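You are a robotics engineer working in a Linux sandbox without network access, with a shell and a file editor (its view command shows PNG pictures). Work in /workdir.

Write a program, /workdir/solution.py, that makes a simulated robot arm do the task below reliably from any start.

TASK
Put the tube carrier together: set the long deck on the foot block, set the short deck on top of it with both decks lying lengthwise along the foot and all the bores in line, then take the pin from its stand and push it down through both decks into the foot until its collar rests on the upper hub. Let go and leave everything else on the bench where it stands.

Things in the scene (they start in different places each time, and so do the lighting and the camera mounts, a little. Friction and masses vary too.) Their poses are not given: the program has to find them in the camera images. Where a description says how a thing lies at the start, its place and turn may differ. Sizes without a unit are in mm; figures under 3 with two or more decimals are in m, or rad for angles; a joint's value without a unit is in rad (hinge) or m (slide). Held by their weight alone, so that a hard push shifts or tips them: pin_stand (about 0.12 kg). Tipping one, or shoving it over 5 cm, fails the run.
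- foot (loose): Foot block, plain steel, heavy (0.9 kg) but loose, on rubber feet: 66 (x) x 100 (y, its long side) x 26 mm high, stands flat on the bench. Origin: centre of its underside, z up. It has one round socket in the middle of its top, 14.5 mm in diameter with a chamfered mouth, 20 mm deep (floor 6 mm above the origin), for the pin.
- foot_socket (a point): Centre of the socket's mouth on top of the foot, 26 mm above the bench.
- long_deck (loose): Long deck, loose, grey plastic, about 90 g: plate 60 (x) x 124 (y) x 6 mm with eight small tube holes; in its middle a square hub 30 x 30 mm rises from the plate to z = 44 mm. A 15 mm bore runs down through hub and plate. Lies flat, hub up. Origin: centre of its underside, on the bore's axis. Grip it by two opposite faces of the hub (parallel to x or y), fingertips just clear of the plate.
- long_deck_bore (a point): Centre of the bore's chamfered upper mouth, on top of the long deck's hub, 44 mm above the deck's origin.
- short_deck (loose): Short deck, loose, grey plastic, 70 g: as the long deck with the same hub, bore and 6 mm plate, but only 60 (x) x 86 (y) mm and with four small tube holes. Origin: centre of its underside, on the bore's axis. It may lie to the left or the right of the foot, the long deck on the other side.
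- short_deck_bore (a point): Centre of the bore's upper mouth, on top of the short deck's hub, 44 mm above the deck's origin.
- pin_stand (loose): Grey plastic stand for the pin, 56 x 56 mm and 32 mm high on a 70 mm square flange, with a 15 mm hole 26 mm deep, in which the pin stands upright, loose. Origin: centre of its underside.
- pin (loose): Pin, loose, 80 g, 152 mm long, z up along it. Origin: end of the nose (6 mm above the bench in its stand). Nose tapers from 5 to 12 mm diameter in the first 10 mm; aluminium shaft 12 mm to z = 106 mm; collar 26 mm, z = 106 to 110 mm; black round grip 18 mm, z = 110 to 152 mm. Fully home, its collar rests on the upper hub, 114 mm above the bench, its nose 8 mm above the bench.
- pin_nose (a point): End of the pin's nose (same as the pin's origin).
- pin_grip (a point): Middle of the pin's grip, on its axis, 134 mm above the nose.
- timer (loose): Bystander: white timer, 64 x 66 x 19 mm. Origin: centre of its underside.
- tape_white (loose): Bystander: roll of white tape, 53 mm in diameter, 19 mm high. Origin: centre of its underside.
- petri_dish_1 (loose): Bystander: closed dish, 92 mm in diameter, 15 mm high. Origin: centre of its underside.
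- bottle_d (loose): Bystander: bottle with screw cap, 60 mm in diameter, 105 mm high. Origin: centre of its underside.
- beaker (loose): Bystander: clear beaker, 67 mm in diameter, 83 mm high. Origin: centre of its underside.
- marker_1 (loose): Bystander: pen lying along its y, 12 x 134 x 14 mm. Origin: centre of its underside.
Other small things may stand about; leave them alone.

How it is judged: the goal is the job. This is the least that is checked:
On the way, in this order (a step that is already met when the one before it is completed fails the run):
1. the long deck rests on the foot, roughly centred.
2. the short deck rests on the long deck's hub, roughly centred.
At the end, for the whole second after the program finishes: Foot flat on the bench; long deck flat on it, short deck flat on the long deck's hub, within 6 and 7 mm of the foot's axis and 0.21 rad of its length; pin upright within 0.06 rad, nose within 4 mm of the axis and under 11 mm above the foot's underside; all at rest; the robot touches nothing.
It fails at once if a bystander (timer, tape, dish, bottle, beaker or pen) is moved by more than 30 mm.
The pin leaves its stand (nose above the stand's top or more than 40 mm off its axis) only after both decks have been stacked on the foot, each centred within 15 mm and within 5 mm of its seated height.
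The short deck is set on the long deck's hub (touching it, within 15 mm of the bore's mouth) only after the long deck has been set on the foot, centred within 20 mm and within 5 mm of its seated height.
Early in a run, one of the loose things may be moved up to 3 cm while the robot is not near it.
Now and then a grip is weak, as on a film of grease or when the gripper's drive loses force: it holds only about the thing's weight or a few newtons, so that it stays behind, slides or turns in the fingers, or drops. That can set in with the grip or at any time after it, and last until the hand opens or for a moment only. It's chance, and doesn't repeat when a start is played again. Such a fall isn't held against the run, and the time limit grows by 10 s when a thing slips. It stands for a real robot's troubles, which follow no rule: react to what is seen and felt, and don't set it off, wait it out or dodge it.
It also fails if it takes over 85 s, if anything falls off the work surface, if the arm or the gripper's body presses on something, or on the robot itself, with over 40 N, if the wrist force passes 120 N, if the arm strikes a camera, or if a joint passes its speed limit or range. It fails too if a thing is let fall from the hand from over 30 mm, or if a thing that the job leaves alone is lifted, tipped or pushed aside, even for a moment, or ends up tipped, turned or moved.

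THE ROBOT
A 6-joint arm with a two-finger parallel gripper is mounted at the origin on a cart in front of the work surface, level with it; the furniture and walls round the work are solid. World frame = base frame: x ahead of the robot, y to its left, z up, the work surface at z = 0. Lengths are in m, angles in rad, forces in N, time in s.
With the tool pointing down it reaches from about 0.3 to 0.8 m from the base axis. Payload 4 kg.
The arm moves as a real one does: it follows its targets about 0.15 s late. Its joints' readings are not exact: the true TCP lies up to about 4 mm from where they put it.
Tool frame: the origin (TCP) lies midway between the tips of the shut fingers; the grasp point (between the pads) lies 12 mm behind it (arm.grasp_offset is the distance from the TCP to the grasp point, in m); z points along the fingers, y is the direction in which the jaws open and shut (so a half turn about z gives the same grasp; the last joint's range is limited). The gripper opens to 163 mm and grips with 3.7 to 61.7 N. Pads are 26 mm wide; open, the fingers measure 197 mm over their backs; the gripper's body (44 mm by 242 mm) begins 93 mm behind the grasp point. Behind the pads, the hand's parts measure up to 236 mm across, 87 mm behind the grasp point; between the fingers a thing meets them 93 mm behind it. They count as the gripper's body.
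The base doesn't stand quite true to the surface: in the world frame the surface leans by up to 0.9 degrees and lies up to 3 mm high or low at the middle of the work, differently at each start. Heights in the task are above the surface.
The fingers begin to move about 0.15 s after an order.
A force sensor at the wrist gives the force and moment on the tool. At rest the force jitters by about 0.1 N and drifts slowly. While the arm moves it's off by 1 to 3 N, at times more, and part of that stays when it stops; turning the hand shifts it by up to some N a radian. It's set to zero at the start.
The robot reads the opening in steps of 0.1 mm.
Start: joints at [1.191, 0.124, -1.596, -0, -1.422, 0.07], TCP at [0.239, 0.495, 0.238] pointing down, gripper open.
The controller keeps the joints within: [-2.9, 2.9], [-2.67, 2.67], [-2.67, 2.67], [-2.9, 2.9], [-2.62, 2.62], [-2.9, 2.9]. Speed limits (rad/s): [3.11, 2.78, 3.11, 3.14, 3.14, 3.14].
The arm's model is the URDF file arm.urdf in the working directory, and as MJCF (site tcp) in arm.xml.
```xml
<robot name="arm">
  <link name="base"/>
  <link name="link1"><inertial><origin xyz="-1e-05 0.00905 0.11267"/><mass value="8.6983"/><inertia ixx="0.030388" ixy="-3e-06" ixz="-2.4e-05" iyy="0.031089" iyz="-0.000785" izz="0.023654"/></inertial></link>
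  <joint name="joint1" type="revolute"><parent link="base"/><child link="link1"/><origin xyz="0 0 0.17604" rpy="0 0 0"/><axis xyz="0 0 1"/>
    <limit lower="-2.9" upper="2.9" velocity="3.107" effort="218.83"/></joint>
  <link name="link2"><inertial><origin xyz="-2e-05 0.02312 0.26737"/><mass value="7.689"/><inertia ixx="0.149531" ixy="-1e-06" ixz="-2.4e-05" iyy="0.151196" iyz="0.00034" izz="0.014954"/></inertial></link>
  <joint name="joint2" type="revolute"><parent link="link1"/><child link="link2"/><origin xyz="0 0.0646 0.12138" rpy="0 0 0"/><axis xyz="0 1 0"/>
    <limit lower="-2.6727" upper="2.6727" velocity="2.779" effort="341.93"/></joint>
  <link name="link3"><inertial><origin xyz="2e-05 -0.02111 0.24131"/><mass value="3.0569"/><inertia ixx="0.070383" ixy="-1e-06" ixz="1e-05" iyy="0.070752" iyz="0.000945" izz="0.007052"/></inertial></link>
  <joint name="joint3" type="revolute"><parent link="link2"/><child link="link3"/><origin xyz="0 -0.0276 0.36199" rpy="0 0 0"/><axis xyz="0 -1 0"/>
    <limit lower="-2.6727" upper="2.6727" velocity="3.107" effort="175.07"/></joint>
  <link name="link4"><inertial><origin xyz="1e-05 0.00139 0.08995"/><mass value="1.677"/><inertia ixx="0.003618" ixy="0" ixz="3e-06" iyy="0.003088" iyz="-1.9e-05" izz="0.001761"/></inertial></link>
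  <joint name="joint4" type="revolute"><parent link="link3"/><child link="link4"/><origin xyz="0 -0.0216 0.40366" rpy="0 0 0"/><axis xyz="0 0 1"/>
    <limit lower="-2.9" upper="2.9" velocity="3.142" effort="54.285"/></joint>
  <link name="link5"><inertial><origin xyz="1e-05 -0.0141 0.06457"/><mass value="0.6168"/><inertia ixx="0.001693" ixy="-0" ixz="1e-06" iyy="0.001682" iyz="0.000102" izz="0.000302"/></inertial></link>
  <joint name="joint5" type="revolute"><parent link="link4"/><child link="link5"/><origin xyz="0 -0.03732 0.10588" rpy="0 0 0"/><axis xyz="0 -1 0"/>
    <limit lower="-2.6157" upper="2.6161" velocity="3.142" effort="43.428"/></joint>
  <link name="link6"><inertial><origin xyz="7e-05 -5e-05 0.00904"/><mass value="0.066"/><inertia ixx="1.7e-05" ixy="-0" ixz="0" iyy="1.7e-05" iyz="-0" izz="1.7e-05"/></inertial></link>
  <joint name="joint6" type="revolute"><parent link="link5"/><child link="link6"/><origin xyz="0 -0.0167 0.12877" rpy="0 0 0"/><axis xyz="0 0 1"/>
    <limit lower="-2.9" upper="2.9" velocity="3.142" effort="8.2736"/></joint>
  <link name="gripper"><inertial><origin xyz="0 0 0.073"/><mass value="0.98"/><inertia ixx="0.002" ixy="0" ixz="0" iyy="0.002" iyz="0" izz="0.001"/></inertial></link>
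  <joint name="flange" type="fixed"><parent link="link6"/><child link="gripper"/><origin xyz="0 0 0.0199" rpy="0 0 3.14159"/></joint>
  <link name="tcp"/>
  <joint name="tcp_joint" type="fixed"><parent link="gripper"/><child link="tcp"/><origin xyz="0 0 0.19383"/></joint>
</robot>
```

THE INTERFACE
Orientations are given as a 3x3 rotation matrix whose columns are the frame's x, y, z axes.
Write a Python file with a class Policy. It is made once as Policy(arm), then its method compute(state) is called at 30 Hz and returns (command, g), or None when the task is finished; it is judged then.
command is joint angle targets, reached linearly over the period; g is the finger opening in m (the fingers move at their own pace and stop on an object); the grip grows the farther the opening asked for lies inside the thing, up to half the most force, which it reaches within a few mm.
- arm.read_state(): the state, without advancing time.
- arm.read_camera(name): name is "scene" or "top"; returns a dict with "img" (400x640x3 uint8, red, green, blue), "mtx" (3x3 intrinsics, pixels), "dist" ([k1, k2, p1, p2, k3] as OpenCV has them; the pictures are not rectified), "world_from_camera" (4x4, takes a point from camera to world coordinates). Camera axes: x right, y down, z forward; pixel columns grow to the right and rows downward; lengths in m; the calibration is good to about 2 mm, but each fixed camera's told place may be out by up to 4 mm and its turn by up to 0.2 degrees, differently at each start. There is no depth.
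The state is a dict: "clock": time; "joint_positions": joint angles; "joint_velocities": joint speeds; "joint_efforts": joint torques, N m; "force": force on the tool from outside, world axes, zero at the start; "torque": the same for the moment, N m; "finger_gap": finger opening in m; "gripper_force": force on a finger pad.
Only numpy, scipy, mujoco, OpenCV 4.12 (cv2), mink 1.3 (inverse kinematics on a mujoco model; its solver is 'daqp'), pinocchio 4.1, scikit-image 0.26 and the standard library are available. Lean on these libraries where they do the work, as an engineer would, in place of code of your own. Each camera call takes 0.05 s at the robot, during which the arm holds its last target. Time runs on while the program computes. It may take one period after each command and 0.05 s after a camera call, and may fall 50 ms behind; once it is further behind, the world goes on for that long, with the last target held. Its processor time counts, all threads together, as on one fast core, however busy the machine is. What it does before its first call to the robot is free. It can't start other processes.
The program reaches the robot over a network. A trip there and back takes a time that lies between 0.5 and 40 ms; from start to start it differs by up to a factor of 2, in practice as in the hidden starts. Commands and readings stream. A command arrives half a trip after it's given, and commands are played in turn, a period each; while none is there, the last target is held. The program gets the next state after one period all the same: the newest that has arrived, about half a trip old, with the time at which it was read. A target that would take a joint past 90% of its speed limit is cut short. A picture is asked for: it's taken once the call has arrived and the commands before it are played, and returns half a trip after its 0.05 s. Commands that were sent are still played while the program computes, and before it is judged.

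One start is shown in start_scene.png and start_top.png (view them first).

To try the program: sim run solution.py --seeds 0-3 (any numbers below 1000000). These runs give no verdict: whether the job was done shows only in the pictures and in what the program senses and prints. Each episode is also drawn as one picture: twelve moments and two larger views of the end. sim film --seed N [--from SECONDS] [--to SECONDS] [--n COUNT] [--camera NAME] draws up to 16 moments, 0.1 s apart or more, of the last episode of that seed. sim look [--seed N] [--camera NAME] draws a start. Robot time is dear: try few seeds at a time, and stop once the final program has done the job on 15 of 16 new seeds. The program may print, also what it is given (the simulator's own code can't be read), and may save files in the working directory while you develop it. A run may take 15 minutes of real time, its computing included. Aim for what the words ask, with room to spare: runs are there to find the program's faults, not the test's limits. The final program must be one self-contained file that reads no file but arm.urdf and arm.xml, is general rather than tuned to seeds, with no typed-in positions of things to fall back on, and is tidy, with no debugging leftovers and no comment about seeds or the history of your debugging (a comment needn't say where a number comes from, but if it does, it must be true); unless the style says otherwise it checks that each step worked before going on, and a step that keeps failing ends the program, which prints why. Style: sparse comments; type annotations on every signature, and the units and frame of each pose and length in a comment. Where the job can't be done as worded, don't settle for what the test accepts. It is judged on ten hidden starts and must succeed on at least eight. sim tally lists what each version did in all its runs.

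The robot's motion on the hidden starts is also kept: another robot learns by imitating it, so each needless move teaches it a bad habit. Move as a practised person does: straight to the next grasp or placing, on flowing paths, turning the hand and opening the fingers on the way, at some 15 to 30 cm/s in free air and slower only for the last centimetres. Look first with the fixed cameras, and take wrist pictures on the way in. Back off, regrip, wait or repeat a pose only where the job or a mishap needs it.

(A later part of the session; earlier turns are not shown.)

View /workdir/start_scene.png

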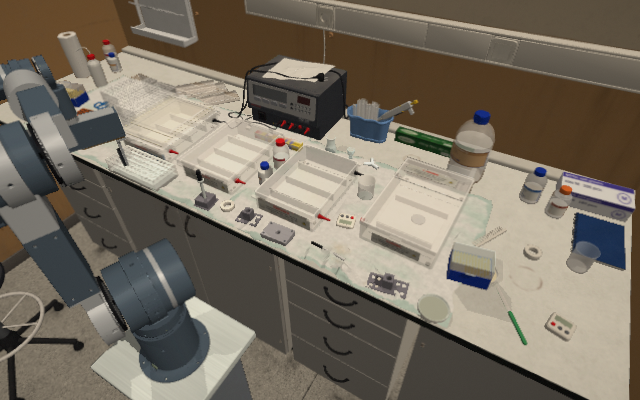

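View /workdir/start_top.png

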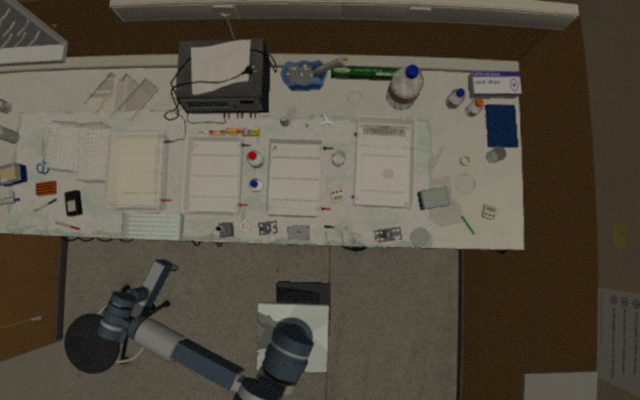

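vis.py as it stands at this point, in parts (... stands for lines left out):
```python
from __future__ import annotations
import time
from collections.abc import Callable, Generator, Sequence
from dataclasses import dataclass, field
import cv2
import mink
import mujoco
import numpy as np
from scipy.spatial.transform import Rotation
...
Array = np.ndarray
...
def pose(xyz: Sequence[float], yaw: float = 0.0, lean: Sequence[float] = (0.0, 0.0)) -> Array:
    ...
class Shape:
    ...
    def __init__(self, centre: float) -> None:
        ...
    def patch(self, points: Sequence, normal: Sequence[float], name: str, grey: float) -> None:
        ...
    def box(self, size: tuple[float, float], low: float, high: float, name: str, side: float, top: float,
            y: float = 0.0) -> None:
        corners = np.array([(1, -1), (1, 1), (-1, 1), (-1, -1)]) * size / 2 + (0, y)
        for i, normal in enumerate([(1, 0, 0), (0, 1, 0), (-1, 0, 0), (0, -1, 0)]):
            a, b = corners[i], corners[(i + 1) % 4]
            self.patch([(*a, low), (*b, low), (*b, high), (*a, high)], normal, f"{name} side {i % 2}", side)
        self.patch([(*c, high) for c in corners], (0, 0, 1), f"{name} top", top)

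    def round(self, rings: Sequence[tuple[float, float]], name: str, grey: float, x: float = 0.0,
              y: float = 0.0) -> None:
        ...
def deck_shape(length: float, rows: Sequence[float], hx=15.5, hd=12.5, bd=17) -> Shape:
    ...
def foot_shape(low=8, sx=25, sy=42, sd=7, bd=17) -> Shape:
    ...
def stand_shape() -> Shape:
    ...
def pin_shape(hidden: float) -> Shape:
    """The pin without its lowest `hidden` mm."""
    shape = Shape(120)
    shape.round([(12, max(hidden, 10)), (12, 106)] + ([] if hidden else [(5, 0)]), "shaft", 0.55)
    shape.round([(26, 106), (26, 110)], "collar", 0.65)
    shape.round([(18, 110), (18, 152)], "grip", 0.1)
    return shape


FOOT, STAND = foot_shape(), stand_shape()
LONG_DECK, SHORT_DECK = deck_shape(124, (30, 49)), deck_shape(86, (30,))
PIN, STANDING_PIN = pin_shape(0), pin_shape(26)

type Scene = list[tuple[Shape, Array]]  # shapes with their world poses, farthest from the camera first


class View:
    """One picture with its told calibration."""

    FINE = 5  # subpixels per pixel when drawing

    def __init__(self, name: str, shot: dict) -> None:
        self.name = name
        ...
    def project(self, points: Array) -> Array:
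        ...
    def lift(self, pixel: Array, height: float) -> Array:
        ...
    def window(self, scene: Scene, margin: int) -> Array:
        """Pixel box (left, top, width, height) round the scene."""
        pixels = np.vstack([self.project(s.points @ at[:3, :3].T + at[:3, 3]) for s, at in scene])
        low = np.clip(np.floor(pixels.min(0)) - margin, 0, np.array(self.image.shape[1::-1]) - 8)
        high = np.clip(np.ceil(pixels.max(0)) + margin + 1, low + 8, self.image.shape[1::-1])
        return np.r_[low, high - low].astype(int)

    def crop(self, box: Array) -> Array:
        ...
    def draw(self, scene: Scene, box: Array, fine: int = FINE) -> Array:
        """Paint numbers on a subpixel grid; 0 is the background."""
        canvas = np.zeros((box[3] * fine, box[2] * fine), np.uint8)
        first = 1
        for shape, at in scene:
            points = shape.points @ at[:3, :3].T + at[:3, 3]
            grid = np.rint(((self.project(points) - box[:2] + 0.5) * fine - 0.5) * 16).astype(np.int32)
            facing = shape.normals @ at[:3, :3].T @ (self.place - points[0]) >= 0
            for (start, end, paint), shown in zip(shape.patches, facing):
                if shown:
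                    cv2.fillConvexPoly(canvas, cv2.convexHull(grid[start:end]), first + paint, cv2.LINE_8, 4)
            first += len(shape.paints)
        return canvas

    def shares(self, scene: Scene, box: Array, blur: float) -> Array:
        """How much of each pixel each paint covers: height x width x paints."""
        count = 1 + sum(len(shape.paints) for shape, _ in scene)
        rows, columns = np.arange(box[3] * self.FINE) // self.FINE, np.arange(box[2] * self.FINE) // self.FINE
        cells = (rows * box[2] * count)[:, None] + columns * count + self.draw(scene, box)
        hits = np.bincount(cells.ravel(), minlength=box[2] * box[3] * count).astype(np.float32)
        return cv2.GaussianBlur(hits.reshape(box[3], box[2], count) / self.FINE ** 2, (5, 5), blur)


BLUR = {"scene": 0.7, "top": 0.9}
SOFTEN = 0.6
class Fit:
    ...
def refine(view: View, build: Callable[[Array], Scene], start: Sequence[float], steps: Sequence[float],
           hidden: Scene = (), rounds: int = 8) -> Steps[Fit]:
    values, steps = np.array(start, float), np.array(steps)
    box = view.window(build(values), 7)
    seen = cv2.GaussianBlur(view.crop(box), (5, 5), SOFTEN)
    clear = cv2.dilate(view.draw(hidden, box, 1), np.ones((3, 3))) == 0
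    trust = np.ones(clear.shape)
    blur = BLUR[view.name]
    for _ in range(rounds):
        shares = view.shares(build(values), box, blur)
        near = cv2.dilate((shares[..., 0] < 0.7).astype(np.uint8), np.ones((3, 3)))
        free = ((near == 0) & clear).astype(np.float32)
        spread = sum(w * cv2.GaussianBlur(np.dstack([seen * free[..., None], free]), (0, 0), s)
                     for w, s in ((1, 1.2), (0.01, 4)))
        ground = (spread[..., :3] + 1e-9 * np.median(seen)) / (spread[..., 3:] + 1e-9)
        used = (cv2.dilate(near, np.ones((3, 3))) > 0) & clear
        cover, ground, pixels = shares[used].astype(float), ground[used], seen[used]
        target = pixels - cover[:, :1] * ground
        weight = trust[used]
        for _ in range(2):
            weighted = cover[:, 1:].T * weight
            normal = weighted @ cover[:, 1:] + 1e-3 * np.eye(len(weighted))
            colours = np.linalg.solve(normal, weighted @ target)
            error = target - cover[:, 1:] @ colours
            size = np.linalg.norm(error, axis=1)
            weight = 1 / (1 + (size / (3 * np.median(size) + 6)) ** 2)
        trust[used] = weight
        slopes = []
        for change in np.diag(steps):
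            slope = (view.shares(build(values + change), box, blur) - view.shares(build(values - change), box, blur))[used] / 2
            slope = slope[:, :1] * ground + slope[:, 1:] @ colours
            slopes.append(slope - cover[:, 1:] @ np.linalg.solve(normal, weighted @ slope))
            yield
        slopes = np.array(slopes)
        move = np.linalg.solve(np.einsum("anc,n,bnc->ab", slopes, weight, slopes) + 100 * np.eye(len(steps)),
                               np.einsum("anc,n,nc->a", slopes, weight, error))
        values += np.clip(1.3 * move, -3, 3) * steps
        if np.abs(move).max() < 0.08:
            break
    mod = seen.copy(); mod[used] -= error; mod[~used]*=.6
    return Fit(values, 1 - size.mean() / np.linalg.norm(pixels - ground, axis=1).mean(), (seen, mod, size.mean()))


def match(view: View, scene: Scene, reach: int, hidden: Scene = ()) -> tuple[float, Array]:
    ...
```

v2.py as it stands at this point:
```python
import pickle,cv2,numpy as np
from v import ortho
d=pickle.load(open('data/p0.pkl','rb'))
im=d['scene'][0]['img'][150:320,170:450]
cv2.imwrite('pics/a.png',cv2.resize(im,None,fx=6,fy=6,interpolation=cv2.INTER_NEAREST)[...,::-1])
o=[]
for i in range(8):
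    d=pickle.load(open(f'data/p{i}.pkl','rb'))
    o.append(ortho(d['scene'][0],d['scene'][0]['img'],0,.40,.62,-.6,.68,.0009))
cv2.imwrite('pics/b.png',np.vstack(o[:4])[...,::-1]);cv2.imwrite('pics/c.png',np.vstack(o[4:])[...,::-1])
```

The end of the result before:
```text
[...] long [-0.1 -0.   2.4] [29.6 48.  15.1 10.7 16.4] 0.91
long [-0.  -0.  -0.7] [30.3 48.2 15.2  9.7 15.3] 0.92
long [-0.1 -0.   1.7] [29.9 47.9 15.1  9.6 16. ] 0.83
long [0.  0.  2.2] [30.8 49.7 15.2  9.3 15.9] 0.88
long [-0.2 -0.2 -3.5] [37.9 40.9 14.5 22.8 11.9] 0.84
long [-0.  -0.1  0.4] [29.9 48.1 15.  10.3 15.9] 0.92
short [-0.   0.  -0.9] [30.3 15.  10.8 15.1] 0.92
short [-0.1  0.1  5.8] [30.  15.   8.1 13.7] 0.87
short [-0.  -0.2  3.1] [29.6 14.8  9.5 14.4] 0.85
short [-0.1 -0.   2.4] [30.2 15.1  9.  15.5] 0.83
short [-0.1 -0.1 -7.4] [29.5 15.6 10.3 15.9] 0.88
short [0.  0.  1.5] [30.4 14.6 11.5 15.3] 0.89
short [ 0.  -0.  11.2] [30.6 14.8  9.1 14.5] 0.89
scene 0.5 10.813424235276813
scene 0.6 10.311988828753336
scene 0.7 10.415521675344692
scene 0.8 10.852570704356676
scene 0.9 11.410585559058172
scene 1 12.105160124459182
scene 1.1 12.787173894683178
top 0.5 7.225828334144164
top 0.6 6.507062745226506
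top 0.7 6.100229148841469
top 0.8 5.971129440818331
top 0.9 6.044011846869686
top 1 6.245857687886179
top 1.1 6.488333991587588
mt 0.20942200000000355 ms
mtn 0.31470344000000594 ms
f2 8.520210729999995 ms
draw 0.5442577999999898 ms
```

```bash
cd /workdir; cat > solution.py <<'E'
"""Stacks the two decks of the tube carrier on the foot and pins them.

Lengths are in m, angles in rad and forces in N unless noted. Poses are 4x4 matrices in the base frame as the
joint readings give it. The hand's frame is the tool frame turned over: origin at the TCP, z up, jaws along y.
"""
from __future__ import annotations

import time
from collections import deque
from collections.abc import Callable, Generator, Sequence
from dataclasses import dataclass
from typing import Any

import cv2
import mink
import mujoco
import numpy as np

cv2.setNumThreads(1)

Array = np.ndarray
type Steps[T] = Generator[None, None, T]
type Scene = list[tuple[Shape, Array]]  # shapes with their poses, lowest first
type Leg = tuple[Array, float]  # hand pose and the speed towards it (m/s)

PERIOD = 1 / 30  # s
THINK_TIME = 0.018  # s of picture work per period
TRAVEL, NEAR, AIM, TOUCH = 0.28, 0.14, 0.035, 0.012  # m/s
TURN_RATE = 1.0  # rad/s
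FOOT_HEIGHT, DECK_HEIGHT, PIN_LENGTH = 0.026, 0.044, 0.152
STACK_HEIGHT = FOOT_HEIGHT + 2 * DECK_HEIGHT  # above the bench
PIN_IN_STAND, PIN_HOME = 0.006, 0.008  # nose above the bench
HOVER = 0.035  # clearance at which a move turns into its aimed descent
TRIES = 4


class Mishap(Exception):
    """A step went wrong and may be tried again."""


class Failure(Exception):
    """The job can't go on."""


def pose(xyz: Sequence[float] = (0, 0, 0), yaw: float = 0.0, lean: Sequence[float] = (0, 0)) -> Array:
    """Pose at xyz (m), turned by yaw about z, then leaned about its own x and y (rad)."""
    result = np.eye(4)
    result[:3, :3] = cv2.Rodrigues(np.array([0, 0, yaw], float))[0] @ cv2.Rodrigues(np.array([*lean, 0], float))[0]
    result[:3, 3] = xyz
    return result


def coordinates(at: Array) -> Array:
    """The inverse of pose: x, y, z (m), yaw and the two leans (rad)."""
    up = at[2, :3]
    lean = np.array([up[1], -up[0]]) / np.sinc(np.arccos(np.clip(up[2], -1, 1)) / np.pi)
    level = at @ pose(lean=-lean)
    return np.r_[at[:3, 3], np.arctan2(level[1, 0], level[0, 0]), lean]


def shifted(at: Array, x: float = 0.0, y: float = 0.0, z: float = 0.0) -> Array:
    """The pose moved along the base axes (m)."""
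    result = at.copy()
    result[:3, 3] += x, y, z
    return result


def half_turn(angle: float) -> float:
    """The angle (rad) nearest zero that differs from this one by half turns."""
    return (angle + np.pi / 2) % np.pi - np.pi / 2


class Shape:
    """Convex painted patches, listed bottom to top. Given in mm, kept in m, in the part's own frame."""

    def __init__(self, centre: float = 0.0) -> None:
        self.centre = np.array([0, 0, centre / 1000, 1])  # the point that a picture fixes best
        self.points = np.zeros((0, 3))
        self.normals = np.zeros((0, 3))
        self.patches: list[tuple[int, int, int]] = []
        self.paints: list[tuple[str, float]] = []  # name and rough grey, the bench being 1

    def patch(self, points: Sequence, normal: Sequence[float], name: str, grey: float) -> None:
        if (name, grey) not in self.paints:
            self.paints.append((name, grey))
        self.patches.append((len(self.points), len(self.points) + len(points), self.paints.index((name, grey))))
        self.points = np.vstack([self.points, np.array(points) / 1000])
        self.normals = np.vstack([self.normals, normal])

    def box(self, size: tuple[float, float], low: float, high: float, name: str, side: float, top: float) -> Shape:
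        corners = np.array([(1, -1), (1, 1), (-1, 1), (-1, -1)]) * size / 2
        for i, normal in enumerate([(1, 0, 0), (0, 1, 0), (-1, 0, 0), (0, -1, 0)]):
            a, b = corners[i], corners[(i + 1) % 4]
            self.patch([(*a, low), (*b, low), (*b, high), (*a, high)], normal, f"{name} side {i % 2}", side)
        self.patch([(*corner, high) for corner in corners], (0, 0, 1), f"{name} top", top)
        return self

    def round(self, rings: Sequence[tuple[float, float]], name: str, grey: float,
              at: tuple[float, float] = (0, 0)) -> Shape:
        """A disc, cylinder or cone through rings of (diameter, height), repeated at (+-x, +-y)."""
        turn = np.linspace(0, 2 * np.pi, 12, endpoint=False)
        for x, y in sorted({(sx * at[0], sy * at[1]) for sx in (1, -1) for sy in (1, -1)}):
            points = [(x + d / 2 * np.cos(a), y + d / 2 * np.sin(a), z) for d, z in rings for a in turn]
            self.patch(points, (0, 0, len(rings) == 1), name, grey)
        return self


def deck_shape(length: float, hole_rows: Sequence[float]) -> Shape:
    """A deck of this length with tube holes this far from its middle (mm)."""
    shape = Shape(15).box((60, length), 0, 6, "plate", 0.7, 0.5)
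    for row in hole_rows:
        shape.round([(11, 6)], "hole", 0.9, (15, row))
    return shape.box((30, 30), 6, 44, "hub", 0.27, 0.5).round([(15.5, 44)], "bore", 0.3)


def pin_shape(centre: float, shaft: Sequence[tuple[float, float]]) -> Shape:
    """The pin, with as much of its shaft as the rings (diameter, height in mm) describe."""
    shape = Shape(centre).round([*shaft, (12, 106)], "shaft", 0.55)
    return shape.round([(26, 106), (26, 110)], "collar", 0.65).round([(18, 110), (18, 152)], "grip", 0.1)


# The bench cover hides the lowest millimetres of things, so those have paints of their own.
FOOT = (Shape(26).box((66, 100), 4, 10, "base", 0.7, 0.7).box((66, 100), 10, 26, "block", 0.35, 0.75)
        .round([(6, 26)], "screw", 0.35, (25, 42)).round([(16.5, 26)], "socket", 0.35))
STAND = Shape().box((70, 70), 0, 4, "flange", 0.9, 0.8).box((56, 56), 4, 32, "block", 0.27, 0.5)
LONG_DECK, SHORT_DECK = deck_shape(124, (30, 48)), deck_shape(86, (30,))
PIN, STANDING_PIN, SEATED_PIN = pin_shape(70, [(5, 0), (12, 10)]), pin_shape(125, [(12, 26)]), pin_shape(125, [(12, 105)])
FINGER = Shape().box((26, 17), 0, 105, "finger", 0, 0)
HAND_BODY = Shape().box((44, 242), 98, 195, "body", 0, 0)


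class View:
    """One picture with its told calibration."""

    FINE = 5  # subpixels per pixel
    BLUR = {"scene": 0.65, "top": 0.8}  # pixels

    def __init__(self, name: str, shot: dict[str, Array]) -> None:
        self.name, self.image = name, shot["img"]
        self.matrix, self.distortion = shot["mtx"], shot["dist"]
        self.rotation, self.place = shot["world_from_camera"][:3, :3], shot["world_from_camera"][:3, 3]
        self.hidden: Scene = []  # what covers part of the picture

    def project(self, points: Array) -> Array:
        """Points (m, base frame) to pixels."""
        local = (points - self.place) @ self.rotation
        flat = local[..., :2] / local[..., 2:]
        k1, k2, _, _, k3 = self.distortion
        r2 = (flat ** 2).sum(-1, keepdims=True)
        return flat * (1 + r2 * (k1 + r2 * (k2 + r2 * k3))) * np.diag(self.matrix)[:2] + self.matrix[:2, 2]

    def lift(self, pixel: Array, z: float) -> Array:
        """The point (m, base frame) at height z that is seen at this pixel."""
        flat = cv2.undistortPoints(np.array([[pixel]], float), self.matrix, self.distortion).ravel()
        ray = self.rotation @ (*flat, 1.0)
        return self.place + ray * (z - self.place[2]) / ray[2]

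    def window(self, scene: Scene, margin: int) -> Array:
        """Pixel box (left, top, width, height) round the scene."""
        pixels = np.vstack([self.project(shape.points @ at[:3, :3].T + at[:3, 3]) for shape, at in scene])
        size = np.array(self.image.shape[1::-1])
        low = np.clip(np.floor(pixels.min(0)) - margin, 0, size - 8)
        high = np.clip(np.ceil(pixels.max(0)) + margin + 1, low + 8, size)
        return np.r_[low, high - low].astype(int)

    def crop(self, box: Array) -> Array:
        return self.image[box[1]:box[1] + box[3], box[0]:box[0] + box[2]].astype(np.float32)

    def draw(self, scene: Scene, box: Array, fine: int = 1) -> Array:
        """Paint numbers on a subpixel grid; 0 is the background."""
        canvas = np.zeros((box[3] * fine, box[2] * fine), np.uint8)
        first = 1
        for shape, at in scene:
            points = shape.points @ at[:3, :3].T + at[:3, 3]
            grid = np.rint(((self.project(points) - box[:2] + 0.5) * fine - 0.5) * 16).astype(np.int32)
            facing = shape.normals @ at[:3, :3].T @ (self.place - points[0]) >= 0
            for (start, end, paint), shown in zip(shape.patches, facing):
                if shown:
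                    cv2.fillConvexPoly(canvas, cv2.convexHull(grid[start:end]), first + paint, cv2.LINE_8, 4)
            first += len(shape.paints)
        return canvas

    def region(self, scene: Scene, box: Array, margin: int) -> Array:
        """Pixels within the margin of the scene's outline, or inside it."""
        return cv2.dilate(self.draw(scene, box), np.ones((2 * margin + 1,) * 2)) > 0

    def shares(self, scene: Scene, box: Array) -> Array:
        """How much of each pixel each paint covers: height x width x paints."""
        count = 1 + sum(len(shape.paints) for shape, _ in scene)
        rows, columns = np.arange(box[3] * self.FINE) // self.FINE, np.arange(box[2] * self.FINE) // self.FINE
        cells = (rows * box[2] * count)[:, None] + columns * count + self.draw(scene, box, self.FINE)
        hits = np.bincount(cells.ravel(), minlength=box[2] * box[3] * count).astype(np.float32)
        return cv2.GaussianBlur(hits.reshape(box[3], box[2], count) / self.FINE ** 2, (5, 5), self.BLUR[self.name])

    def match(self, scene: Scene, reach: int, behind: Scene) -> tuple[float, Array]:
        """Best correlation of the scene's sketch within reach (pixels), and the level shift (m) that gives it."""
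        box, area = self.window(scene, 3), self.window(scene, 3 + reach)
        greys = np.array([1.0] + [grey for shape, _ in behind + scene for _, grey in shape.paints], np.float32)
        paints = self.draw(behind + scene, box, 2)
        sketch = cv2.GaussianBlur(cv2.resize(greys[paints], box[2:], interpolation=cv2.INTER_AREA), (3, 3), 0.6) - 0.6
        own = (paints[::2, ::2] > sum(len(shape.paints) for shape, _ in behind)).astype(np.float32)
        mask = cv2.dilate(own, np.ones((5, 5)))
        clear = (~self.region(self.hidden, area, 1)).astype(np.float32)
        picture = (cv2.cvtColor(self.crop(area), cv2.COLOR_RGB2GRAY) / 128 - 1) * clear
        count, s, ss, p, pp, sp = (cv2.matchTemplate(a, b * mask, cv2.TM_CCORR) for a, b in (
            (clear, 1), (clear, sketch), (clear, sketch ** 2), (picture, 1), (picture ** 2, 1), (picture, sketch)))
        scores = (count * sp - s * p) / np.sqrt(np.abs((count * ss - s * s) * (count * pp - p * p)) + 1)
        _, best, _, at = cv2.minMaxLoc(scores * (count > 0.3 * mask.sum()))
        centre = centre_of(scene)
        return best, self.lift(self.project(centre) + at + area[:2] - box[:2], centre[2]) - centre

    def compare(self, build: Callable[[Array], Scene], values: Array, steps: Array,
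                behind: Scene) -> Steps[tuple[Array, Array, float]]:
        """Normal equations for the values (in steps) that best explain the picture, and the share explained.

        The paints' colours are solved for, the background is carried in from outside the outline, and pixels
        that disagree are discounted.
        """
        scene = build(values)
        box = self.window(scene, 5)
        seen = cv2.GaussianBlur(self.crop(box), (5, 5), 0.6)
        clear = ~self.region(self.hidden, box, 1)
        free = (clear & ~self.region(behind + scene, box, 1)).astype(np.float32)
        known = np.dstack([seen * free[..., None], free])
        spread = cv2.GaussianBlur(known, (0, 0), 1.2) + 0.01 * cv2.blur(known, (15, 15))
        used = clear & self.region(scene, box, 2)
        if used.sum() < 30:
            return np.zeros((len(steps),) * 2), np.zeros(len(steps)), 0.0
        ground = ((spread[..., :3] + 1e-6 * np.median(seen)) / (spread[..., 3:] + 1e-6))[used]
        shares = self.shares(behind + scene, box)[used].astype(float)
        cover, target = shares[:, 1:], seen[used] - shares[:, :1] * ground
        weight = np.ones(len(target))
        for _ in range(3):
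            solver = np.linalg.solve((cover.T * weight) @ cover + 1e-3 * np.eye(cover.shape[1]), cover.T * weight)
            colours = solver @ target
            error = target - cover @ colours
            size = np.linalg.norm(error, axis=1)
            weight = 1 / (1 + (size / (3 * np.median(size) + 6)) ** 2)
        slopes = []
        for change in np.diag(steps):
            yield
            ahead, back = (self.shares(behind + build(values + sign * change), box)[used] for sign in (1, -1))
            slope = (ahead - back)[:, :1] / 2 * ground + (ahead - back)[:, 1:] / 2 @ colours
            slopes.append(slope - cover @ (solver @ slope))
        return (np.einsum("anc,n,bnc->ab", slopes, weight, slopes), np.einsum("anc,n,nc->a", slopes, weight, error),
                1 - size.mean() / np.linalg.norm(seen[used] - ground, axis=1).mean())


def centre_of(scene: Scene) -> Array:
    """The centre (m) of the scene's last shape."""
    shape, at = scene[-1]
    return (at @ shape.centre)[:3]


@dataclass
class Sighting:
    values: Array  # level shift (m) along x and y, then the angles (rad) that were fitted
    pixel: Array  # where the shape's centre is seen
    likeness: float
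    explained: float

    def sure(self) -> bool:
        return self.likeness > 0.55 and self.explained > 0.6


def sight(view: View, build: Callable[[Array], Scene], starts: Sequence[Sequence[float]], angle_steps: Sequence[float],
          reach: int, behind: Scene) -> Steps[Sighting]:
    """Find a shape within reach (pixels) of where build draws it, trying each of the starting angles (rad)."""
    found = []
    for angles in starts:
        likeness, shift = view.match(build(np.r_[0, 0, angles]), reach, behind)
        found.append((likeness, np.r_[shift[:2], angles]))
        yield
    likeness, values = max(found, key=lambda item: item[0])
    steps = np.r_[0.001, 0.001, angle_steps]
    for _ in range(8):
        matrix, vector, explained = yield from view.compare(build, values, steps, behind)
        move = np.linalg.solve(matrix + 100 * np.eye(len(steps)), vector)
        values = values + np.clip(1.3 * move, -3, 3) * steps
        if np.abs(move).max() < 0.12:
            break
    return Sighting(values, view.project(centre_of(build(values))), likeness, explained)


def search(view: View, build: Callable[[Array], Scene], yaws: Array) -> Steps[list[tuple[float, Array]]]:
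    """Likeness and (x, y, yaw) of the best few separate matches on the strip of bench that the arm reaches."""
    found = []
    for y in np.arange(-0.5, 0.51, 0.2):
        for yaw in yaws:
            likeness, shift = view.match(build(np.array([0.5, y, yaw])), 32, [])
            found.append((likeness, np.array([0.5 + shift[0], y + shift[1], yaw])))
            yield
    best: list[tuple[float, Array]] = []
    for likeness, place in sorted(found, key=lambda item: -item[0]):
        if all(np.linalg.norm(place[:2] - other[:2]) > 0.05 for _, other in best):
            best.append((likeness, place))
    return best[:4]


class Survey:
    """Kalman estimate of the cameras' and the arm's errors, the bench's plane and the parts' places (m, rad)."""

    def __init__(self) -> None:
        self.slots: dict[str, slice] = {}
        self.mean, self.covariance = np.zeros(0), np.zeros((0, 0))
        for camera in ("scene", "top"):
            self.assume(camera, np.zeros(6), [0.0022] * 3 + [0.0017] * 3)  # shift and turn
        self.assume("arm", np.zeros(6), [0.0017] * 3 + [0.0025] * 3)  # shift, and its change per m along y
        self.assume("bench", np.zeros(3), [0.0025, 0.007, 0.007])  # height and slopes

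    def __getitem__(self, name: str) -> Array:
        return self.mean[self.slots[name]]

    def assume(self, name: str, mean: Sequence[float], spread: Sequence[float]) -> None:
        """Start this quantity afresh."""
        if name not in self.slots:
            self.slots[name] = slice(len(self.mean), len(self.mean) + len(mean))
            self.mean, self.covariance = np.pad(self.mean, (0, len(mean))), np.pad(self.covariance, (0, len(mean)))
        slot = self.slots[name]
        self.mean[slot] = mean
        self.covariance[slot] = self.covariance[:, slot] = 0
        self.covariance[slot, slot] = np.diag(np.square(spread))

    def observe(self, error: Callable[[], Array], noise: float, gate: float = np.inf) -> bool:
        """Take in that error() is zero, unless it's more than gate standard deviations from it."""
        value, slopes = np.atleast_1d(error()), []
        for i in range(len(self.mean)):
            self.mean[i] += 1e-5
            slopes.append((error() - value) / 1e-5)
            self.mean[i] -= 1e-5
        slope = np.array(slopes).T
        inverse = np.linalg.inv(slope @ self.covariance @ slope.T + noise ** 2 * np.eye(len(value)))
        if value @ inverse @ value > gate ** 2:
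            return False
        gain = self.covariance @ slope.T @ inverse
        self.mean -= gain @ value
        self.covariance -= gain @ slope @ self.covariance
        return True

    def bench(self, xy: Array) -> float:
        """The bench's z (m) at this place."""
        return self["bench"] @ (1, xy[0] - 0.5, xy[1])

    def as_seen(self, view: View, at: Array) -> Array:
        """The pose at which the view's told calibration shows a thing that is at this pose."""
        camera, arm, (x, y, z) = self[view.name], self["arm"], at[:3, 3] - view.place
        turn = np.array([[0, z, -y], [-z, 0, x], [y, -x, 0]]) @ camera[3:]
        return shifted(at, *(camera[:3] + turn + arm[:3] + arm[3:] * at[1, 3]))


class Path:
    """Straight legs at set speeds, smoothed over time so that corners, starts and stops flow."""

    WEIGHTS = np.hanning(15)[1:-1] / np.hanning(15).sum()

    def __init__(self, start: Array) -> None:
        self.legs: deque[tuple[Array, float]] = deque()
        self.halt(start)

    def halt(self, at: Array) -> None:
        self.legs.clear()
        self.lead = coordinates(at)
        self.trail = deque([self.lead] * len(self.WEIGHTS), len(self.WEIGHTS))

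    def follow(self, *legs: Leg) -> None:
        self.legs = deque((coordinates(goal), speed) for goal, speed in legs)

    def head(self) -> Array:
        """The pose that the unsmoothed path has reached."""
        return pose(self.lead[:3], self.lead[3], self.lead[4:])

    def advance(self) -> Array:
        left = PERIOD
        while self.legs and left > 0:
            goal, speed = self.legs[0]
            way = goal - self.lead
            needed = max(np.linalg.norm(way[:3]) / speed, np.linalg.norm(way[3:]) / TURN_RATE)
            self.lead = self.legs.popleft()[0] if needed <= left else self.lead + way * left / needed
            left -= needed
        self.trail.append(self.lead)
        smooth = self.WEIGHTS @ self.trail
        return pose(smooth[:3], smooth[3], smooth[4:])


class Kinematics:
    TURN_OVER = np.diag([1.0, -1.0, -1.0, 1.0])

    def __init__(self) -> None:
        model = mujoco.MjModel.from_xml_path("arm.xml")
        self.measured, self.commanded = mink.Configuration(model), mink.Configuration(model)
        self.task = mink.FrameTask("tcp", "site", position_cost=1.0, orientation_cost=0.5)
        self.limits = [mink.ConfigurationLimit(model)]

    def hand(self, joints: Array) -> Array:
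        self.measured.update(joints)
        return self.measured.get_transform_frame_to_world("tcp", "site").as_matrix() @ self.TURN_OVER

    def joints(self, hand: Array) -> Array:
        self.task.set_target(mink.SE3.from_matrix(hand @ self.TURN_OVER))
        for _ in range(2):
            velocity = mink.solve_ik(self.commanded, [self.task], PERIOD, "daqp", 1e-6, limits=self.limits)
            self.commanded.integrate_inplace(velocity, PERIOD)
        return self.commanded.q


@dataclass(eq=False)
class Part:
    name: str
    shape: Shape
    top: float  # above its origin
    width: float = 0.0  # between the jaws
    grip: float = 0.0  # TCP above its origin
    seat: float = 0.0  # origin above the bench when assembled
    height: float = 0.0  # origin above the bench now
    yaw: float = 0.0


class Policy:
    def __init__(self, arm: Any) -> None:
        self.arm = arm
        self.kinematics, self.survey = Kinematics(), Survey()
        self.foot = Part("foot", FOOT, FOOT_HEIGHT)
        self.long = Part("long deck", LONG_DECK, DECK_HEIGHT, 0.030, 0.013, FOOT_HEIGHT)
        self.short = Part("short deck", SHORT_DECK, DECK_HEIGHT, 0.030, 0.013, FOOT_HEIGHT + DECK_HEIGHT)
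        self.pin = Part("pin", STANDING_PIN, PIN_LENGTH, 0.018, 0.119, PIN_HOME, PIN_IN_STAND)
        self.stack = [self.foot]
        self.stand_yaw = 0.0
        self.held: Part | None = None
        self.tilt = 0.0  # of the held part about the hand's y
        self.path: Path | None = None
        self.script = self.assemble()

    def compute(self, state: dict[str, Any]) -> tuple[Array, float] | None:
        self.began = time.process_time()
        self.state, self.hand = state, self.kinematics.hand(state["joint_positions"])
        if self.path is None:
            self.path, self.opening = Path(self.hand), state["finger_gap"]
            self.kinematics.commanded.update(state["joint_positions"])
        try:
            if self.held and state["finger_gap"] < self.held.width - 0.004:
                part, self.held = self.held, None
                self.script.throw(Mishap(f"the {part.name} slipped out of the hand"))
            else:
                next(self.script)
        except StopIteration:
            return None
        except Failure as failure:
            print(f"Stopped: {failure}")
            return None
        return self.kinematics.joints(self.path.advance()), self.opening

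    # Waiting

    def until(self, done: Callable[[], bool], limit: float = 10.0) -> Steps[bool]:
        """Wait for at most limit (s); tells whether it happened."""
        end = self.state["clock"] + limit
        while not done():
            if self.state["clock"] > end:
                return False
            yield
        return True

    def pause(self, seconds: float) -> Steps[None]:
        for _ in range(round(seconds / PERIOD)):
            yield

    def think[T](self, work: Steps[T]) -> Steps[T]:
        """Spread the work over periods while the arm keeps moving."""
        try:
            while True:
                next(work)
                if time.process_time() - self.began > THINK_TIME:
                    yield
        except StopIteration as end:
            return end.value

    def distance(self, goal: Array) -> float:
        return float(np.linalg.norm(self.hand[:3, 3] - goal[:3, 3]))

    # Where things are

    def resting(self, part: Part) -> Array:
        """Pose of a part that isn't held."""
        xy = self.survey[part.name]
        return pose((*xy, self.survey.bench(xy) + part.height), part.yaw)

    def in_hand(self) -> Array:
        """Pose of the held part in the hand's frame."""
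        return pose(self.survey["grip"], 0, (0, self.tilt))

    def seated(self, part: Part) -> Array:
        """Hand pose that puts the held part in its place on the foot."""
        return shifted(self.resting(self.foot), z=part.seat) @ np.linalg.inv(self.in_hand())

    def drawn(self, view: View, parts: Sequence[Part]) -> Scene:
        return [(part.shape, self.survey.as_seen(view, self.resting(part))) for part in parts]

    def sketch(self, part: Part, at: Array, values: Array) -> Scene:
        """The resting part, shifted and turned from this pose by the values; the pin may lean in its stand."""
        at = shifted(at, *values[:2])
        if part is self.pin and part.shape is STANDING_PIN:
            lean = values[3:] if len(values) > 3 else (0, 0)
            return [(STAND, at @ pose((0, 0, -PIN_IN_STAND), values[2])), (part.shape, at @ pose(lean=lean))]
        return [(part.shape, at @ pose(yaw=values[2]))]

    # Looking

    def picture(self, camera: str) -> tuple[View, Array]:
        """A view with the hand masked out, and the hand's pose when it was taken."""
        view = View(camera, self.arm.read_camera(camera))
        after = self.arm.read_state()
        hand = self.kinematics.hand(after["joint_positions"] - 0.04 * after["joint_velocities"])
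        seen = self.survey.as_seen(view, hand)
        side = after["finger_gap"] / 2 + 0.0085
        view.hidden = [(FINGER, seen @ pose((0, y, 0))) for y in (side, -side)] + [(HAND_BODY, seen)]
        self.began = time.process_time()
        return view, hand

    def measure(self, view: View, sighting: Sighting, shape: Shape, where: Callable[[], Array],
                gate: float = np.inf) -> bool:
        """Take in that the shape, whose pose where() estimates, was sighted."""
        def error() -> Array:
            return view.project(centre_of([(shape, self.survey.as_seen(view, where()))])) - sighting.pixel
        return self.survey.observe(error, 0.15 if view.name == "scene" else 0.25, gate)

    def spot(self, view: View, part: Part, reach: int, turns: Sequence[float] = (0,)) -> Steps[Sighting]:
        """Sight a resting part near where it's thought to be."""
        at = self.survey.as_seen(view, self.resting(part))
        below = self.drawn(view, self.stack[:self.stack.index(part)]) if part in self.stack else []
        leans = 2 * (part.shape is STANDING_PIN)
        starts = [(turn, *[0] * leans) for turn in turns]
        return (yield from self.think(sight(view, lambda values: self.sketch(part, at, values), starts,
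                                            (0.025, *[0.008] * leans), reach, below)))

    def place(self, view: View, part: Part, sighting: Sighting) -> None:
        """Take the part's place from this sighting alone."""
        self.survey.assume(part.name, self.survey[part.name] + sighting.values[:2], (0.05, 0.05))
        self.measure(view, sighting, part.shape, lambda: self.resting(part))
        part.yaw = half_turn(part.yaw + sighting.values[2])

    def locate(self, view: View, part: Part, reach: int = 14) -> Steps[bool]:
        """Find a resting part again, allowing for its having been moved."""
        sighting = yield from self.spot(view, part, reach, (0, -0.25, 0.25))
        if sighting.sure():
            self.place(view, part, sighting)
        return sighting.sure()

    def candidates(self, view: View, part: Part) -> Steps[list[tuple[float, Array]]]:
        yaws = np.arange(3) * np.pi / 6 if part is self.pin else np.arange(-5, 5) * np.pi / 10
        at = pose((0, 0, part.height))
        return (yield from self.think(search(view, lambda values: self.sketch(part, at, values), yaws)))

    def suppose(self, part: Part, place: Array) -> None:
        self.survey.assume(part.name, place[:2], (0.05, 0.05))
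        part.yaw = place[2]

    def look_round(self) -> Steps[None]:
        """Find all the parts, setting off for the long deck as soon as it is known."""
        (scene, _), (top, _) = self.picture("scene"), self.picture("top")
        longs = yield from self.candidates(scene, self.long)
        shorts = yield from self.candidates(scene, self.short)
        pairs = [(a, b) for a in longs for b in shorts if np.linalg.norm(a[1][:2] - b[1][:2]) > 0.1]
        for part, (_, place) in zip((self.long, self.short), max(pairs, key=lambda pair: pair[0][0] + pair[1][0])):
            self.suppose(part, place)
        self.set_off(self.long)
        for part in (self.foot, self.pin):
            self.suppose(part, (yield from self.candidates(scene, part))[0][1])
        for part in (self.long, self.short, self.pin, self.foot):
            if not (yield from self.locate(scene, part, 3)):
                raise Failure(f"the {part.name} can't be found")
            if part is not self.foot:  # bare steel hardly stands out from above
                sighting = yield from self.spot(top, part, 4)
                if sighting.sure():
                    self.measure(top, sighting, part.shape, lambda: self.resting(part), 4)

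    def check_grip(self, view: View, hand: Array, below: Sequence[Part]) -> Steps[bool]:
        """Measure how the held part lies in the hand."""
        part = self.held
        shape = PIN if part is self.pin else part.shape
        at = self.survey.as_seen(view, hand @ self.in_hand())
        pivot = pose(shape.centre[:3])

        def build(values: Array) -> Scene:
            return [(shape, shifted(at, *values[:2]) @ pivot @ pose(lean=(0, values[2])) @ np.linalg.inv(pivot))]

        step = 0.015 if part is self.pin else 0.05
        sighting = yield from self.think(sight(view, build, [(0,)], [step], 8, self.drawn(view, below)))
        if not sighting.sure():
            return False
        if abs(sighting.values[2]) > 2 * step:
            centre = self.in_hand() @ shape.centre
            self.tilt += sighting.values[2]
            self.survey["grip"][:] += (centre - self.in_hand() @ shape.centre)[:3]
        if not self.measure(view, sighting, shape, lambda: hand @ self.in_hand(), 4):
            print(f"The {part.name} has shifted in the hand")
            self.survey.assume("grip", self.survey["grip"], (0.01, 0.0003, 0.02))
            self.measure(view, sighting, shape, lambda: hand @ self.in_hand())
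        return True

    # Moving

    def grasp_pose(self, part: Part) -> Array:
        at = shifted(self.resting(part), z=part.grip)
        return pose(at[:3, 3], self.foot.yaw) if part is self.pin else at

    def arc(self, goal: Array, rise: float, ceiling: float) -> list[Leg]:
        """Straight up to z = rise, over at z = ceiling or more, and down a slope to the goal."""
        start = self.path.head()
        lifted = shifted(start, z=max(0.0, rise - start[2, 3]))
        a, b = coordinates(lifted), coordinates(goal)
        span = np.linalg.norm((b - a)[:2])
        legs = [(lifted, NEAR)]
        if span > 0.04:
            for share in (min(0.3, 0.06 / span), max(0.7, 1 - 0.06 / span)):
                c = a + (b - a) * share
                legs.append((pose((*c[:2], max(c[2], ceiling)), c[3], c[4:]), TRAVEL))
        return legs + [(goal, NEAR)]

    def set_off(self, part: Part, rise: float = 0.0) -> None:
        """Head for the part with the fingers ready, slowing down above it."""
        brink = shifted(self.grasp_pose(part), z=part.top - part.grip + 0.008)
        hover = shifted(brink, z=HOVER)
        self.opening = part.width + 0.032
        self.path.follow(*self.arc(hover, rise, max(rise, hover[2, 3]) + 0.02), (brink, 1.5 * AIM))

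    def on_last_leg(self) -> Steps[None]:
        """Wait until the hand has slowed down for the last leg."""
        yield from self.until(lambda: len(self.path.legs) <= 1)
        yield from self.pause(0.33)

    def pick(self, part: Part) -> Steps[None]:
        """Grip the part that the hand is heading for."""
        yield from self.on_last_leg()
        view, _ = self.picture("scene")
        if not (yield from self.locate(view, part)):
            raise Mishap(f"the {part.name} isn't where it was")
        grasp = self.grasp_pose(part)
        brink = shifted(grasp, z=part.top - part.grip)
        brink[2, 3] = min(brink[2, 3] + 0.004, self.path.lead[2])
        self.path.follow((brink, 0.08), (shifted(grasp, z=0.01), 0.08), (grasp, 0.05))
        rest = self.state["force"][2]
        yield from self.until(lambda: self.distance(grasp) < 0.004 or self.state["force"][2] - rest > 10, 3)
        if self.distance(grasp) > 0.004:
            self.path.halt(self.hand)
            raise Mishap(f"the fingers met something above the {part.name}")
        self.opening = part.width - 0.012
        yield from self.until(lambda: self.state["gripper_force"] > 20, 1.5)
        if abs(self.state["finger_gap"] - part.width) > 0.003:
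            raise Mishap(f"the fingers missed the {part.name}")
        view, hand = self.picture("scene")

        # Closing centres the part between the jaws and leaves its other two coordinates as they were.
        inverse = np.linalg.inv(hand)
        self.survey.assume("grip", (0, 0, -part.grip), (0.02, 0.0003, 0.02))
        self.survey.observe(lambda: ((inverse @ self.resting(part))[:3, 3] - self.survey["grip"])[::2], 0.0006)
        self.held, self.tilt = part, 0.0
        self.carry(part)
        if part is not self.pin:
            yield from self.check_grip(view, hand, [])
        if len(self.stack) == 1:
            yield from self.locate(view, self.foot)
        self.aim(part)

    def entry(self, part: Part) -> Array:
        """Hand pose at which the held part's origin comes level with the top of the stack."""
        return shifted(self.seated(part), z=STACK_HEIGHT - PIN_HOME if part is self.pin else 0.0)

    def carry(self, part: Part) -> None:
        hover = shifted(self.entry(part), z=HOVER)
        rise = self.path.lead[2] + (0.06 if part is self.pin else 0.035)
        if np.linalg.norm(hover[:2, 3] - self.path.lead[:2]) < 0.2:
            rise = max(rise, hover[2, 3] - 0.02)
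        self.path.follow(*self.arc(hover, rise, hover[2, 3] + 0.015), (shifted(hover, z=0.012 - HOVER), AIM))

    def aim(self, part: Part) -> None:
        """Bring the last two legs of the carry up to date."""
        if len(self.path.legs) > 1:
            for index, z in ((-2, HOVER), (-1, 0.012)):
                self.path.legs[index] = coordinates(shifted(self.entry(part), z=z)), self.path.legs[index][1]

    def last_look(self, part: Part) -> Steps[None]:
        """Check the held part, and the foot while it's bare, on the way down to the stack."""
        yield from self.on_last_leg()
        view, hand = self.picture("scene")
        if len(self.stack) == 1:
            view.hidden.append((part.shape, self.survey.as_seen(view, hand @ self.in_hand())))
            sighting = yield from self.spot(view, self.foot, 14)
            view.hidden.pop()
            if sighting.sure() and np.linalg.norm(sighting.values[:2]) > 0.004:
                self.place(view, self.foot, sighting)
        if not (yield from self.check_grip(view, hand, self.stack)):
            print(f"The {part.name} can't be made out in the hand; going by feel")

    def feel(self, threshold: float) -> Steps[bool]:
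        """Follow the path until the hand is pushed up by threshold (N); tells whether it was."""
        recent = deque([self.state["force"][2]], 12)
        idle = 0
        while idle < 15:
            yield
            recent.append(self.state["force"][2])
            if recent[-1] - min(recent) > threshold:
                self.path.halt(self.hand)
                return True
            idle = 0 if self.path.legs else idle + 1
        return False

    def release(self, part: Part) -> Steps[None]:
        self.held, self.opening = None, part.width + 0.032
        yield from self.until(lambda: self.state["finger_gap"] > part.width + 0.008, 2)

    def set_down(self, deck: Part) -> Steps[None]:
        yield from self.last_look(deck)
        seat = self.seated(deck)
        self.path.follow((shifted(seat, z=0.005), AIM), (shifted(seat, z=-0.015), TOUCH))
        if not (yield from self.feel(3.0)):
            raise Mishap(f"the {deck.name} met nothing to rest on")
        hand = self.hand
        self.survey.observe(lambda: self.seated(deck)[2, 3] - hand[2, 3], 0.0006, 3.5)
        self.survey.assume(deck.name, (hand @ self.in_hand())[:2, 3], (0.002, 0.002))
        deck.height, deck.yaw = deck.seat, coordinates(hand)[3]
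        yield from self.release(deck)
        self.stack.append(deck)

    def offset(self, part: Part) -> float:
        """How far (m) the part's axis is from the foot's."""
        return float(np.linalg.norm(self.survey[part.name] - self.survey[self.foot.name]))

    def insert(self) -> Steps[None]:
        yield from self.last_look(self.pin)
        home, entry = self.seated(self.pin), self.entry(self.pin)
        self.path.follow((shifted(entry, z=0.004), AIM), (shifted(entry, z=-0.01), 0.025), (shifted(home, z=0.025), 0.05),
                         (shifted(home, z=0.005), 0.025), (shifted(home, z=-0.012), TOUCH))
        yield from self.feel(6.0)
        print("pin", self.hand[2, 3] - home[2, 3])
        yield from self.release(self.pin)

    def assemble(self) -> Steps[None]:
        yield from self.look_round()
        try:
          for deck, following in ((self.long, self.short), (self.short, self.pin)):
            yield from self.pick(deck)
            yield from self.set_down(deck)
            view, _ = self.picture("scene")
            self.set_off(following, self.hand[2, 3] + deck.top - deck.grip + 0.025)
            yield from self.locate(view, deck, 4)
            print(deck.name, (self.survey[deck.name] - self.survey["foot"]) * 1000, deck.yaw - self.foot.yaw)
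          yield from self.pick(self.pin)
          yield from self.insert()
        except Mishap as m:
            yield from self.pause(1)
            raise Failure(m)
        end = shifted(self.hand, z=0.06)
        self.path.follow((end, NEAR))
        yield from self.until(lambda: self.distance(end) < 0.005)
        self.picture("scene")
E
cat > tail.py <<'E'

# ---- development only
import pickle, os
np.set_printoptions(suppress=True, precision=2, linewidth=170)
_P, _sight, _obs = Policy, sight, Survey.observe
LOG = {'s': [], 'v': [], 'f': []}
NAMES = {id(v): k for k, v in list(globals().items()) if isinstance(v, Shape)}
def sight(view, build, *a):
    r = yield from _sight(view, build, *a)
    sc = build(r.values)
    print('%.2f' % ME.state['clock'], view.name, NAMES[id(sc[-1][0])], r.values * 1000, '%.2f %.2f' % (r.likeness, r.explained))
    box = view.window(sc, 10)
    LOG['f'].append((view.crop(box).astype('u1'), view.draw(a[-1] + sc, box, 5), view.region(view.hidden, box, 1)))
    return r
def observe(self, error, noise, gate=np.inf):
    b = np.atleast_1d(error()); ok = _obs(self, error, noise, gate)
    if gate < 99: k = 1000 if noise < .01 else 1; print('      obs', b * k, '->', np.atleast_1d(error()) * k, ok)
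    return ok
Survey.observe = observe
class Policy(_P):
    def picture(self, c):
        t = self.state['clock']; v, h = super().picture(c)
        LOG['v'].append((t, c, v.image, v.matrix, v.distortion, v.rotation, v.place, h, self.arm.read_state()))
        return v, h
    def compute(self, st):
        global ME; ME = self
        t = time.process_time()
        try: r = super().compute(st)
        except Exception:
            import traceback; print(traceback.format_exc()); r = None
        LOG['s'].append(np.r_[st['clock'], self.hand[:3, 3], st['force'], st['finger_gap'], st['gripper_force'], (Path.WEIGHTS @ self.path.trail)[:3], time.process_time() - t, st['torque']])
        if r is None:
            print('END %.1f' % st['clock'], 'bench', self.survey['bench'] * 1000)
            n = 'data/r_%.4f_%.4f.pkl' % tuple(LOG['v'][0][6][:2]); print(n); pickle.dump(LOG, open(n, 'wb'))
        return r
E
cat > go.sh <<'E'
cat solution.py tail.py $2 > dev.py; sim run dev.py --seeds $1
E
cat > pl.py <<'E'
import pickle,sys,cv2,numpy as np,glob,os
f=sys.argv[1] if len(sys.argv)>1 else max(glob.glob('data/r_*'),key=os.path.getmtime)
L=pickle.load(open(f,'rb'));s=np.array(L['s']);t=s[:,0];W=1800
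def plot(ys,lo,hi,name):
    im=np.full((170,W,3),255,'u1')
    for k in range(int(t[-1])+1):
        x=int(k/t[-1]*W);cv2.line(im,(x,0),(x,170),(225,)*3);cv2.putText(im,str(k),(x,168),0,.35,(0,0,0))
    y0=int(165-(0-lo)/(hi-lo)*160);cv2.line(im,(0,y0),(W,y0),(200,)*3)
    for y,c in zip(ys,((0,0,255),(0,160,0),(255,0,0))):
        cv2.polylines(im,[np.c_[t/t[-1]*W,165-(np.clip(y,lo,hi)-lo)/(hi-lo)*160].astype('i4')],False,c)
    cv2.putText(im,f'{name} {lo}..{hi}',(3,12),0,.45,(0,0,0));return im
v=np.r_[0,np.linalg.norm(np.diff(s[:,1:4],axis=0),axis=1)/np.maximum(np.diff(t),1e-3)]
rows=[plot([s[:,3],v],0,.35,'z speed'),plot(s[:,4:7].T,-10,20,'F'),plot([s[:,7]*500,s[:,8],s[:,12]*1000],0,50,'gap*500 gf cpu'),plot((s[:,1:4]-s[:,9:12]).T*1000,-4,4,'track')]
tl=[]
for im,lab,hid in L['f']:
    a=cv2.resize(im[...,::-1],None,fx=5,fy=5,interpolation=cv2.INTER_CUBIC);e=(lab!=np.roll(lab,1,0))|(lab!=np.roll(lab,1,1));a[e]=a[e]*.5+(0,0,127)
    h=cv2.resize(hid.astype('u1'),None,fx=5,fy=5,interpolation=0);e=(h!=np.roll(h,1,0))|(h!=np.roll(h,1,1));a[e]=(0,255,0)
    z=np.zeros((330,300,3),'u1');a=a[:330,:300];z[:a.shape[0],:a.shape[1]]=a;tl.append(z)
tl=tl[7:]
tl+=[np.zeros((330,300,3),'u1')]*(-len(tl)%6)
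cv2.imwrite('pics/a.png',np.vstack(rows+[np.hstack(tl[i:i+6]) for i in range(0,len(tl),6)]))
E
sh go.sh 0-0; python pl.py
```

```text
seed 0: ran (26.47 s)
  peaks (forces smoothed over 0.04 s; joint_speed as a share of its limit): {'wrist_N': 32.87, 'joint_speed': 0.18}
  printed:
    1.21 scene LONG_DECK [-0.59  1.64 41.53] 0.90 0.85
    1.27 top LONG_DECK [ 1.36 -4.31 -9.52] 0.86 0.81
          obs [-0.95  0.29] -> [-0.04  0.02] True
    1.38 scene SHORT_DECK [ -0.53   0.   149.87] 0.92 0.92
    1.41 top SHORT_DECK [ 3.83  4.93 10.6 ] 0.95 0.89
          obs [1.1  0.85] -> [0.19 0.03] True
    1.61 scene STANDING_PIN [ -5.92 -10.48   7.74  31.3  -10.31] 0.87 0.76
    1.74 top STANDING_PIN [-0.79  1.96 22.56 30.42  1.13] 0.88 0.83
          obs [-0.42 -0.15] -> [-0.08  0.  ] True
    1.88 scene FOOT [ -1.1   -0.86 150.72] 0.82 0.86
    3.10 scene LONG_DECK [-0.25  0.03 -0.14] 0.88 0.85
    4.56 scene LONG_DECK [-0.14  2.62 32.29] 0.82 0.82
          obs [0.6  0.21] -> [0.02 0.01] True
    4.66 scene FOOT [ 0.04  0.   -2.72] 0.86 0.80
    6.19 scene FOOT [-1.49 -0.34  4.92] 0.75 0.87
    6.29 scene LONG_DECK [ 2.44  0.78 90.89] 0.81 0.86
          obs [-0.21  0.56] -> [-0.06  0.21] True
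          obs [-0.76] -> [-0.24] True
    7.78 scene LONG_DECK [ -0.09  -0.32 -27.27] 0.84 0.92
    long deck [ 0.43 -0.05] -0.027223227072492362
    10.07 scene SHORT_DECK [ 0.06  0.02 -0.22] 0.92 0.94
    11.61 scene SHORT_DECK [-0.72 -2.89 10.54] 0.93 0.92
          obs [-0.77 -0.53] -> [-0.07 -0.06] True
    13.97 scene SHORT_DECK [  5.07   0.18 -10.01] 0.71 0.89
          obs [-0.82  1.01] -> [-0.15  0.23] True
          obs [0.23] -> [0.08] True
    15.73 scene SHORT_DECK [ 1.02  1.48 30.76] 0.79 0.89
    short deck [1.08 1.41] 0.030709329678926478
    18.76 scene STANDING_PIN [  0.93   3.93   5.67  84.38 -40.99] 0.82 0.76
    23.22 scene PIN [18.66 14.61 33.55] 0.73 0.75
          obs [0.51 5.05] -> [0.51 5.05] False
    The pin has shifted in the hand
    pin 0.12553356172438002
    END 25.1 bench [ 1.99 -0.13  7.77]
    data/r_-0.2406_-0.6212.pkl
seed 0 drawn, picture: /workdir/pics/film_9_0.png
1 run
```

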